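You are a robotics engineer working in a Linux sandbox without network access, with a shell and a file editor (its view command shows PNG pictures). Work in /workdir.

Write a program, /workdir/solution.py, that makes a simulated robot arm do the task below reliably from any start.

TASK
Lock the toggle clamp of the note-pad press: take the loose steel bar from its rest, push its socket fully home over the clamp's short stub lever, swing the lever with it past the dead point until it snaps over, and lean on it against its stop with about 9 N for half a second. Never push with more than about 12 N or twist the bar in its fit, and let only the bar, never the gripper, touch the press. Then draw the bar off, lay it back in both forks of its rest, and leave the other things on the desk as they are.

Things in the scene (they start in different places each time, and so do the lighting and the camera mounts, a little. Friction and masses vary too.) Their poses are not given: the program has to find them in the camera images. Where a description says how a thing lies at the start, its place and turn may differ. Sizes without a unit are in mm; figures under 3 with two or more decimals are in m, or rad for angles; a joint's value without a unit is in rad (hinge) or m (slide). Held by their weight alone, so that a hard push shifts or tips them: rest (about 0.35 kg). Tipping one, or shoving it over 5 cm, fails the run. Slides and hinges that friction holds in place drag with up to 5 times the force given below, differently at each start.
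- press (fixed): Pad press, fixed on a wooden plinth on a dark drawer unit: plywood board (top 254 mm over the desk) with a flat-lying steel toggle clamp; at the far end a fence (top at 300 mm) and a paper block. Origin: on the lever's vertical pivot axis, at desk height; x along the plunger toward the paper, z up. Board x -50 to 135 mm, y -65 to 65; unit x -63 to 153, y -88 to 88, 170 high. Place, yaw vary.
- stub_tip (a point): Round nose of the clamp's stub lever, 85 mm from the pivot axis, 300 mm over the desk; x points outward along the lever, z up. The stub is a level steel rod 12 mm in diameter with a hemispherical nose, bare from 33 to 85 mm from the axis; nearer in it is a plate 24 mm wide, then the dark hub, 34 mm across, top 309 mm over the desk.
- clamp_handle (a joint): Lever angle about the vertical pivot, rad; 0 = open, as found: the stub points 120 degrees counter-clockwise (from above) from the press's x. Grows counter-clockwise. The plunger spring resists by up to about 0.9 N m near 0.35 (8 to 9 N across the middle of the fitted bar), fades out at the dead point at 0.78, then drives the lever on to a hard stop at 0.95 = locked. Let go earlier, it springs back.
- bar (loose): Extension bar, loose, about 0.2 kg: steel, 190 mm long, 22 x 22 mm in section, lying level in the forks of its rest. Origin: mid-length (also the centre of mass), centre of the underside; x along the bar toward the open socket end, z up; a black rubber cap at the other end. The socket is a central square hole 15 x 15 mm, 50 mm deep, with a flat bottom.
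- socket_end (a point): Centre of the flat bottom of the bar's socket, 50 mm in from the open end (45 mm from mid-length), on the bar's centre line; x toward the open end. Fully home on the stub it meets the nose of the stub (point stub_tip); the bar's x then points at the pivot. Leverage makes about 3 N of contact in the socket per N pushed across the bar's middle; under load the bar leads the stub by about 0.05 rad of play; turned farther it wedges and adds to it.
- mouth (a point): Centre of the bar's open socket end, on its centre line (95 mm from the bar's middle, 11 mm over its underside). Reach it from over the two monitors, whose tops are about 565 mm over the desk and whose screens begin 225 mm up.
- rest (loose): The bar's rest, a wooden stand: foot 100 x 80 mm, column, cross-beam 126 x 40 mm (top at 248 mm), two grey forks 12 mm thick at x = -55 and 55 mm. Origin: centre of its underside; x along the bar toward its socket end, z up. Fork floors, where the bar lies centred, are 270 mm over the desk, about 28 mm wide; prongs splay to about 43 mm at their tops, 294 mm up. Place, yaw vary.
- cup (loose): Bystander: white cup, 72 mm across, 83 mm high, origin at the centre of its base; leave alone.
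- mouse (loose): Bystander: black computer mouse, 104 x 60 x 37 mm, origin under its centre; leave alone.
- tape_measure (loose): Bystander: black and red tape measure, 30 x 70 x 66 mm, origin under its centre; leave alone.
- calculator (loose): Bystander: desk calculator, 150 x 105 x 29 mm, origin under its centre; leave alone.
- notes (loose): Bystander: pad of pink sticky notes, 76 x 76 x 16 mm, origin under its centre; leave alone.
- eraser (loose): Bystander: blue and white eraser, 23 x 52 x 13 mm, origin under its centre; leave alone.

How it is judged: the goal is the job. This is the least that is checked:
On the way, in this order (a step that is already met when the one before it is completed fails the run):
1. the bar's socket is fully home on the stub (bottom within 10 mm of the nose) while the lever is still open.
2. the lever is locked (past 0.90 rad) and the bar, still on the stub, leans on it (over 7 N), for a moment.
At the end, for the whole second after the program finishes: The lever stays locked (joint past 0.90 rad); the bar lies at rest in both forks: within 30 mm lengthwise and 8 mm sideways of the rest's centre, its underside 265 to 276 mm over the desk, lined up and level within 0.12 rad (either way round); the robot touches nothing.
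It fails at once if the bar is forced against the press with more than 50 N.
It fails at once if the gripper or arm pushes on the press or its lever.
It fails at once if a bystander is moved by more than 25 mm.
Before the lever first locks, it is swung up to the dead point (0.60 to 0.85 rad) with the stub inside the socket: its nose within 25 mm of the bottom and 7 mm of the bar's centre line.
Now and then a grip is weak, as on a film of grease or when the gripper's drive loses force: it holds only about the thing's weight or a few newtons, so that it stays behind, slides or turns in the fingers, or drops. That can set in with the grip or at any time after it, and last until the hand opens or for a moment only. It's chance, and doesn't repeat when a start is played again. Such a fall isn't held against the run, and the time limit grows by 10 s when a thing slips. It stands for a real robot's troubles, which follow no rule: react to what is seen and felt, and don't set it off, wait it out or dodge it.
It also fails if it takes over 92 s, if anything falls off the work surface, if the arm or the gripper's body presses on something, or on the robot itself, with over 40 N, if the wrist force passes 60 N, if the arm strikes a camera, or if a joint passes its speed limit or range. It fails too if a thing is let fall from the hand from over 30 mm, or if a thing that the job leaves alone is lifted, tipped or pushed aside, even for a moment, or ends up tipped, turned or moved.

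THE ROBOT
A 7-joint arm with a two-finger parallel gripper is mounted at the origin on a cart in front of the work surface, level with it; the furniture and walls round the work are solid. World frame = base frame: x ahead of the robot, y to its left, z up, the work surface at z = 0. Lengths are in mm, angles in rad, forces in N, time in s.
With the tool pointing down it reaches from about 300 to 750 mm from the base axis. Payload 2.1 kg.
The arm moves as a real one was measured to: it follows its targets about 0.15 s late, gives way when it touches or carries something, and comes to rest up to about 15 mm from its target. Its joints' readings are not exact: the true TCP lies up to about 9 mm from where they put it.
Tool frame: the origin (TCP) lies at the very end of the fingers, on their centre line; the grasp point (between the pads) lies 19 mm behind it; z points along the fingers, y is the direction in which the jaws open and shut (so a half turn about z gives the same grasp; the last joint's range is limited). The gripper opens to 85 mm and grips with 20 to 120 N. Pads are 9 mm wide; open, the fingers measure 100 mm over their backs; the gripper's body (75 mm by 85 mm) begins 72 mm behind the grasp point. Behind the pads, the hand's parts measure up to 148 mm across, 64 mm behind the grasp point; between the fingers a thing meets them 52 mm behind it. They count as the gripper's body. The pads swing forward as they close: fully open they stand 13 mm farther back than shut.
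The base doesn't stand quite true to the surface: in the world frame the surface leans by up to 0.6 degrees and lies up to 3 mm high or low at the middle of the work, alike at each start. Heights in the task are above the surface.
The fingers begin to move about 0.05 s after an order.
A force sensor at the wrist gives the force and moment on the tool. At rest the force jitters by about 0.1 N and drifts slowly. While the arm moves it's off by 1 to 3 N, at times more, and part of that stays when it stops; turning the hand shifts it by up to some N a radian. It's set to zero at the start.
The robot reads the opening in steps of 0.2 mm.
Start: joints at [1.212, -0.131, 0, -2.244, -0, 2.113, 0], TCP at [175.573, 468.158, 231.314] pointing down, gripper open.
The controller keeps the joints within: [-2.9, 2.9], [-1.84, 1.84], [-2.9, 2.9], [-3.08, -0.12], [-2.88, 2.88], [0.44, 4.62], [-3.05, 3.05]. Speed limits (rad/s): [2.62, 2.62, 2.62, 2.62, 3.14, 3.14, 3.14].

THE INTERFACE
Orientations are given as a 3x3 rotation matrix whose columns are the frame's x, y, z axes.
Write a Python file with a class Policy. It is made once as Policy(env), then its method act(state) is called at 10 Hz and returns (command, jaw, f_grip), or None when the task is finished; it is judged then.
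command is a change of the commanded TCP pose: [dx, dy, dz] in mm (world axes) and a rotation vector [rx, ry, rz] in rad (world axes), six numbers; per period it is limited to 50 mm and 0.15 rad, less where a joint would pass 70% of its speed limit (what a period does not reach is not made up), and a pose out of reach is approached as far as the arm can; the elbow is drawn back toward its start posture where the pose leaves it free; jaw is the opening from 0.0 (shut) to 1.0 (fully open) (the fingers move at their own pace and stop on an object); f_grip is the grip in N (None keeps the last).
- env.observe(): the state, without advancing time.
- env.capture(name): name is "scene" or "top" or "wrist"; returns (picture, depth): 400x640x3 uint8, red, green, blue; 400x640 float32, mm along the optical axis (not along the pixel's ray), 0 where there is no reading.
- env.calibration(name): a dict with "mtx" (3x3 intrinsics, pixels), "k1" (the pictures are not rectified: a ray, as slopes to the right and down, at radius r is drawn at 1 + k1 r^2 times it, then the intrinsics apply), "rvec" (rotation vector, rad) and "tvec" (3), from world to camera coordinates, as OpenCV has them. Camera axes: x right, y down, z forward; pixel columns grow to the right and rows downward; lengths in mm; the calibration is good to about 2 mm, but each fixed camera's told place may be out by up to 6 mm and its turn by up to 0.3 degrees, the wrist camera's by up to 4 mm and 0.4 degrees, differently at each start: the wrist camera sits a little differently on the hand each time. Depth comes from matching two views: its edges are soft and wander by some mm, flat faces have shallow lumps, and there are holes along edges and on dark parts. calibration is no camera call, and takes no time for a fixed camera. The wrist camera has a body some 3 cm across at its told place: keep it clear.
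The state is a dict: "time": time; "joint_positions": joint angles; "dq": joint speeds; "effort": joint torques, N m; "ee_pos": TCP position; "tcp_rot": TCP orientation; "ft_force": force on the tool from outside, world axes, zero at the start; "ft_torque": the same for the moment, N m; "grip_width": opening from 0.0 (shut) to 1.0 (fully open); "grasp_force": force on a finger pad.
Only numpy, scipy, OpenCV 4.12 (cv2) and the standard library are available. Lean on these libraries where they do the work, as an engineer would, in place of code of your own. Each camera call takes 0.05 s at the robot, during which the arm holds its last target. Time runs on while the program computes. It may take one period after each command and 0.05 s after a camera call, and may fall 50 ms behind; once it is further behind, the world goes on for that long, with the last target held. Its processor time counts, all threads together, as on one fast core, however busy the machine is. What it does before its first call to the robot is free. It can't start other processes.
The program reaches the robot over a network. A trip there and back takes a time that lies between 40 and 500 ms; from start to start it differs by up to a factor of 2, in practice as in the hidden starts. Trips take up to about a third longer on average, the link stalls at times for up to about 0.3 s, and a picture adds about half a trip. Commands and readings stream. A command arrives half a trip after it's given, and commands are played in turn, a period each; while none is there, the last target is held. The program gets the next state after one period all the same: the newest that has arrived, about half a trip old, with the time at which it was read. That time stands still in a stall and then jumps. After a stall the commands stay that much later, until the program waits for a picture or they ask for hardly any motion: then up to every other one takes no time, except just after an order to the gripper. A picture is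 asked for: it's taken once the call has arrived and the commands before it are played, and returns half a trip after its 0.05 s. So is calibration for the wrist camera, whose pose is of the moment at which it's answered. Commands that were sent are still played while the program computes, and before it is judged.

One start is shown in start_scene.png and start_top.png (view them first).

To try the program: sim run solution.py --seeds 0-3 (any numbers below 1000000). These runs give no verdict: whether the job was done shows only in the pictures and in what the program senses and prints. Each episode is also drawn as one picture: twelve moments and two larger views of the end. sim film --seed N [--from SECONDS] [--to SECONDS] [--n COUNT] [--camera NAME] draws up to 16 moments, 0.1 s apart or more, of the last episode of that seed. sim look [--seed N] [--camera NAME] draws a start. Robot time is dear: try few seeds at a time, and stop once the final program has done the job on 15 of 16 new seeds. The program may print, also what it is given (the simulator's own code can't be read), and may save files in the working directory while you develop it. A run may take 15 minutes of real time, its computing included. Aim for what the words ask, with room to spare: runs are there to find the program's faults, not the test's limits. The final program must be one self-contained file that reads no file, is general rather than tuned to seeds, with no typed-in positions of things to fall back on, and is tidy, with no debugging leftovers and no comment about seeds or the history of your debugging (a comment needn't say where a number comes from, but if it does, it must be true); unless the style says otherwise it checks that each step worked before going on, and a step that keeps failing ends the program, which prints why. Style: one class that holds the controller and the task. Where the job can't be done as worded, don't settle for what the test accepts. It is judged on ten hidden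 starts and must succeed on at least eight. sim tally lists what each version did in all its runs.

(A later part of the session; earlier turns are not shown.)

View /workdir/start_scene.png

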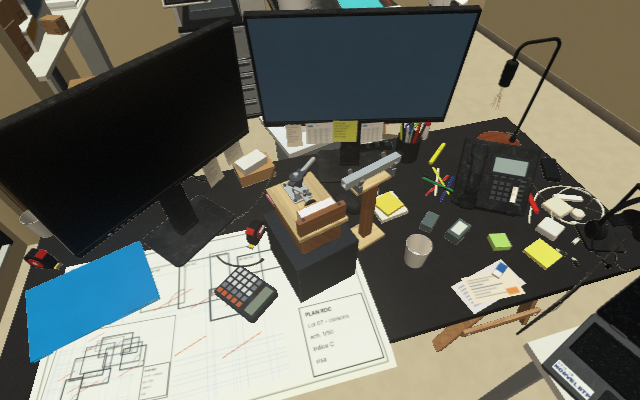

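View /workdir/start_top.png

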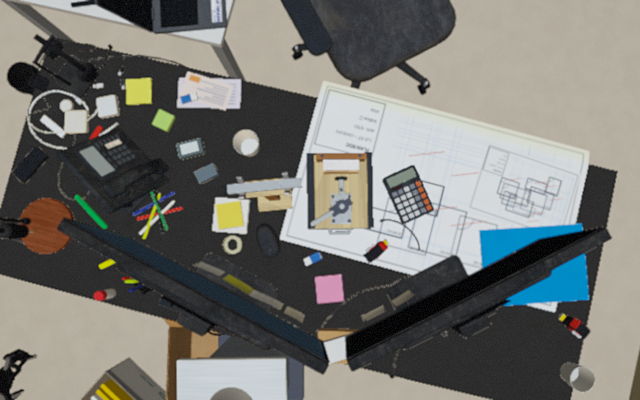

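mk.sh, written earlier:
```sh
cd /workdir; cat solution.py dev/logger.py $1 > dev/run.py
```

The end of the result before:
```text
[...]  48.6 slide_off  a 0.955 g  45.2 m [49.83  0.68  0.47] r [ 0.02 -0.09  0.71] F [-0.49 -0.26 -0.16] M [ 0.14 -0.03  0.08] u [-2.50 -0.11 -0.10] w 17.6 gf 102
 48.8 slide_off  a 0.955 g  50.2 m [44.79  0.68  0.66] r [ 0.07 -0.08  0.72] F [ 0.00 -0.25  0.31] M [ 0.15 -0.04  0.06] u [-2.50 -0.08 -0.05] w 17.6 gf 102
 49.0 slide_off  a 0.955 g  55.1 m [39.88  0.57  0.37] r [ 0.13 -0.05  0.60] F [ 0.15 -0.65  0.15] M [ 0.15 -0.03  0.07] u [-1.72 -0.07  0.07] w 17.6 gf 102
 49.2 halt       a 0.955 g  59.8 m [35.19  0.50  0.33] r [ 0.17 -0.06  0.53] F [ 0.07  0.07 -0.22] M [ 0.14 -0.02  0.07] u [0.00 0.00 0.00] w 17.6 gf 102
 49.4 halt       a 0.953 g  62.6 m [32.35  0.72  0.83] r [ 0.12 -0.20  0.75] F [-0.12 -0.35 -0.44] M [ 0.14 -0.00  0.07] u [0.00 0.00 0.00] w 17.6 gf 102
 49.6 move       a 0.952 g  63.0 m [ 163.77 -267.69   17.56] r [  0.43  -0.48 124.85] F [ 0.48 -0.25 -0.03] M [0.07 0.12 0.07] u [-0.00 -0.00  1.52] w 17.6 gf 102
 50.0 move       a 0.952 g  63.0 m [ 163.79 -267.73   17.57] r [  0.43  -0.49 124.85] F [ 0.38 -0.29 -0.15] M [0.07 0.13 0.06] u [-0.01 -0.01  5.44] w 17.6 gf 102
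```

```bash
cd /workdir; PYTHONPATH=dev python3 - <<'E'
from ed import *
rep("SEAT_FORCE, LEAN_FORCE, MAX_FORCE = 5.0, 9.0, 11.0","SEAT_FORCE, KEEP_FORCE, LEAN_FORCE, MAX_FORCE = 4.0, 1.5, 9.0, 11.0")
rep("# Servo errors","# The arm\nSTIFFNESS = 1.0               # N/mm at the tool, roughly\nSENSOR_OFFSET = 305.0         # moments are reported about a point this far behind the TCP\n\n# Servo errors")
between("    def push_on","    # ------------------------------------------------------------------ seeing",'''    def push_on(self, aim):
        """Slide the socket over the stub until it bears; True if that is at the bottom."""
        line = self.on_stub(0)
        gap = self.lever_reading()[1]
        if gap > SOCKET_DEPTH:
            yield from self.settle(self.holding(line @ pose((-gap, *aim))), 1.0)
            self.tare()
        bearing = 0
        for _ in range(100):
            gap, push = self.lever_reading()[1], -self.force @ line[:3, 0]
            bearing = bearing + 1 if push > SEAT_FORCE - 1 else 0
            if bearing >= (2 if gap < 5 else 10) or gap < -6:
                break
            pace = 1.0 if gap < 6 or gap > SOCKET_DEPTH - 4 else 2.2
            yield self.slide(line, aim, np.clip(0.6 * (SEAT_FORCE - push), -1, pace))
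        return abs(gap) < 5 and bearing > 0

    def slide_off(self, angle, gap=SOCKET_DEPTH + STAND_OFF):
        """Draw the bar back along the stub until there is the given gap."""
        line = self.on_stub(angle)
        aim = within(line, self.bar[:3, 3])[1:]
        for _ in range(100):
            left = gap - self.lever_reading()[1] + self.under_way()[:3] @ line[:3, 0]
            if left < 1 and self.lever_reading()[1] > gap - 4:
                yield from self.halt()
                return
            pull = self.force @ line[:3, 0]
            yield self.slide(line, aim, -np.clip(0.5 * (8 - pull), -1, np.clip(0.6 * left, 0.3, 2.5)))
        raise RuntimeError("the bar is stuck on the stub")

    def turn(self, advance):
        """One period round the pivot. The bar is kept lightly pressed home and level;
        in height and yaw it gives way, so that it is not twisted in its fit."""
        angle, gap = self.lever_reading()
        line = self.on_stub(angle)
        inward, _, upward = self.force @ line[:3, :3]
        press = 0.1 * advance + 0.25 * (inward + KEEP_FORCE) + 0.2 * np.clip(gap - 2, 0, 3)
        command = self.servo(self.holding(line))
        command[:3] = line[:3, :3] @ [press, -advance, 0.25 * dead_zone(upward, 0.5)]
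        command[5] = advance / (HOME_RADIUS + gap) + 0.02 * dead_zone(self.moment_on_bar[2], 0.02)
        return self.send(command)

    def push_across(self):
        """The force across the bar now, and once the commands under way have been played."""
        across = self.on_stub(self.lever_reading()[0])[:3, 1]
        push = self.force @ across
        return push, push - STIFFNESS * self.under_way()[:3] @ across

    def swing(self):
        """Swing the lever over its dead point and lean on the stop; True if that was felt."""
        leaning = 0
        for _ in range(200):
            angle = self.lever_reading()[0]
            push, coming = self.push_across()
            if angle > LOCKED_ANGLE + 0.18:
                return False
            if angle < LOCKED_ANGLE - 0.05:
                advance = np.clip(0.8 * (MAX_FORCE - push), -1, 2.2)
            else:
                advance = np.clip(0.6 * (LEAN_FORCE - coming), -1.5, 1.5)
                leaning = leaning + self.fresh if abs(push - LEAN_FORCE) < 1.0 else 0
            if leaning > 6:
                return True
            yield self.turn(advance)
        return False

    def unload(self):
        """Ease off until the bar sits loose on the stub."""
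        for _ in range(80):
            push = self.push_across()[0]
            if abs(push) < 1.0:
                break
            yield self.turn(-np.sign(push) * np.clip(0.4 * abs(push), 1.0, 2.5))
        yield from self.halt()

''')
between("    @property\n    def moment","    def retrim",'''    @property
    def moment_on_bar(self):
        sensor = (self.tool @ [0, 0, -SENSOR_OFFSET, 1])[:3]
        return (self.wrench - self.wrench_zero)[3:] + np.cross(sensor - self.bar[:3, 3], self.force) / 1000

''')
rep('''    def error(self, goal):''','''    def under_way(self):
        """The part of the commands sent that does not show in the state yet."""
        return self.pending @ np.array(self.sent)

    def error(self, goal):''')
rep("twist(goal, self.tool) - self.pending @ np.array(self.sent)","twist(goal, self.tool) - self.under_way()")
rep('''        yield from self.move(self.holding(self.at_carry_height(self.bar)), speed=80)
        yield from self.move(self.holding(above))
''','''        yield from self.move(self.holding(self.at_carry_height(self.bar)), self.holding(above))
''')
E
sed -i 's/M=s.moment,/M=s.moment_on_bar if h else np.zeros(3),/' dev/logger.py
sh dev/mk.sh; sim run dev/run.py --seeds 2-4
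```

```text
seed 2: ran (54.64 s, 0.08 s of it while the program computed)
  peaks (forces smoothed over 0.04 s; joint_speed as a share of its limit): {'wrist_N': 9.89, 'joint_speed': 0.31}
  printed:
    log 253210
    16.4 held [ -0.8 -10.2] d [0.3 0.7] -0.001 w 17.6 
    17.4 held [ -0.8 -10.2] d [0. 0.] 0.001 w 17.6 
    19.1 held [ -0.6 -10.2] d [ 0.2 -0. ] -0.0 w 17.6 
    22.8 held [ -0.5 -10.3] d [ 0.1 -0.1] -0.0 w 17.6 
    28.2 held [ -0.7 -10.2] d [-0.2  0. ] 0.0 w 17.6 
    39.1 held [ -0.7 -10.2] d [-0.  0.] 0.0 w 17.6 
    40.9 held [ -0.7 -10.3] d [ 0. -0.] 0.0 w 17.6 
    42.8 held [ -0.4 -10.3] d [ 0.2 -0. ] -0.001 w 17.6 
    46.6 held [ -0.7 -10.2] d [-0.3  0.1] 0.0 w 17.6 
    Clamp locked and bar laid back at 53.2 s
seed 3: ran (57.12 s, 0.06 s of it while the program computed)
  peaks (forces smoothed over 0.04 s; joint_speed as a share of its limit): {'wrist_N': 8.93, 'joint_speed': 0.29}
  printed:
    log 264428
    17.2 held [ -0.6 -10.5] d [0.5 0.5] -0.001 w 17.4 
    18.2 held [ -0.5 -10.5] d [ 0.1 -0. ] 0.0 w 17.4 
    19.8 held [ -0.6 -10.5] d [-0.1  0. ] 0.0 w 17.4 
    24.4 held [ -0.4 -10.6] d [ 0.2 -0.1] -0.001 w 17.4 
    29.2 held [ -0.4 -10.5] d [-0.  0.] -0.0 w 17.4 
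    40.2 held [ -0.3 -10.5] d [ 0.1 -0. ] -0.002 w 17.4 
    41.5 held [ -0.4 -10.6] d [-0.1 -0. ] 0.002 w 17.4 
    43.8 held [ -0.4 -10.5] d [0. 0.] -0.0 w 17.4 
    50.3 held [ -0.5 -10.5] d [-0.1  0.1] 0.0 w 17.4 
    Clamp locked and bar laid back at 55.7 s
seed 4: ran (54.32 s, 0.1 s of it while the program computed)
  peaks (forces smoothed over 0.04 s; joint_speed as a share of its limit): {'wrist_N': 9.8, 'joint_speed': 0.31}
  printed:
    log 259450
    17.1 held [ -2.  -10.7] d [-0.9  0.2] -0.004 w 17.9 
    18.1 held [ -2.1 -10.7] d [-0.1  0. ] -0.0 w 17.9 
    19.6 held [ -2.1 -10.7] d [ 0. -0.] 0.001 w 17.9 
    23.0 held [ -2.3 -10.7] d [-0.2 -0. ] -0.0 w 17.9 
    28.4 held [ -2.4 -10.7] d [-0.2 -0. ] 0.001 w 17.9 
    39.1 held [ -2.4 -10.7] d [ 0.1 -0. ] -0.001 w 17.9 
    40.8 held [ -2.3 -10.7] d [ 0. -0.] 0.001 w 17.9 
    42.9 held [ -2.4 -10.7] d [-0.1 -0. ] 0.0 w 17.9 
    47.8 held [ -2.2 -10.7] d [0.2 0. ] 0.0 w 17.9 
    Clamp locked and bar laid back at 52.9 s
seed 2 drawn, picture: /workdir/pics/film_12_2.png
seed 3 drawn, picture: /workdir/pics/film_12_3.png
seed 4 drawn, picture: /workdir/pics/film_12_4.png
3 run
```

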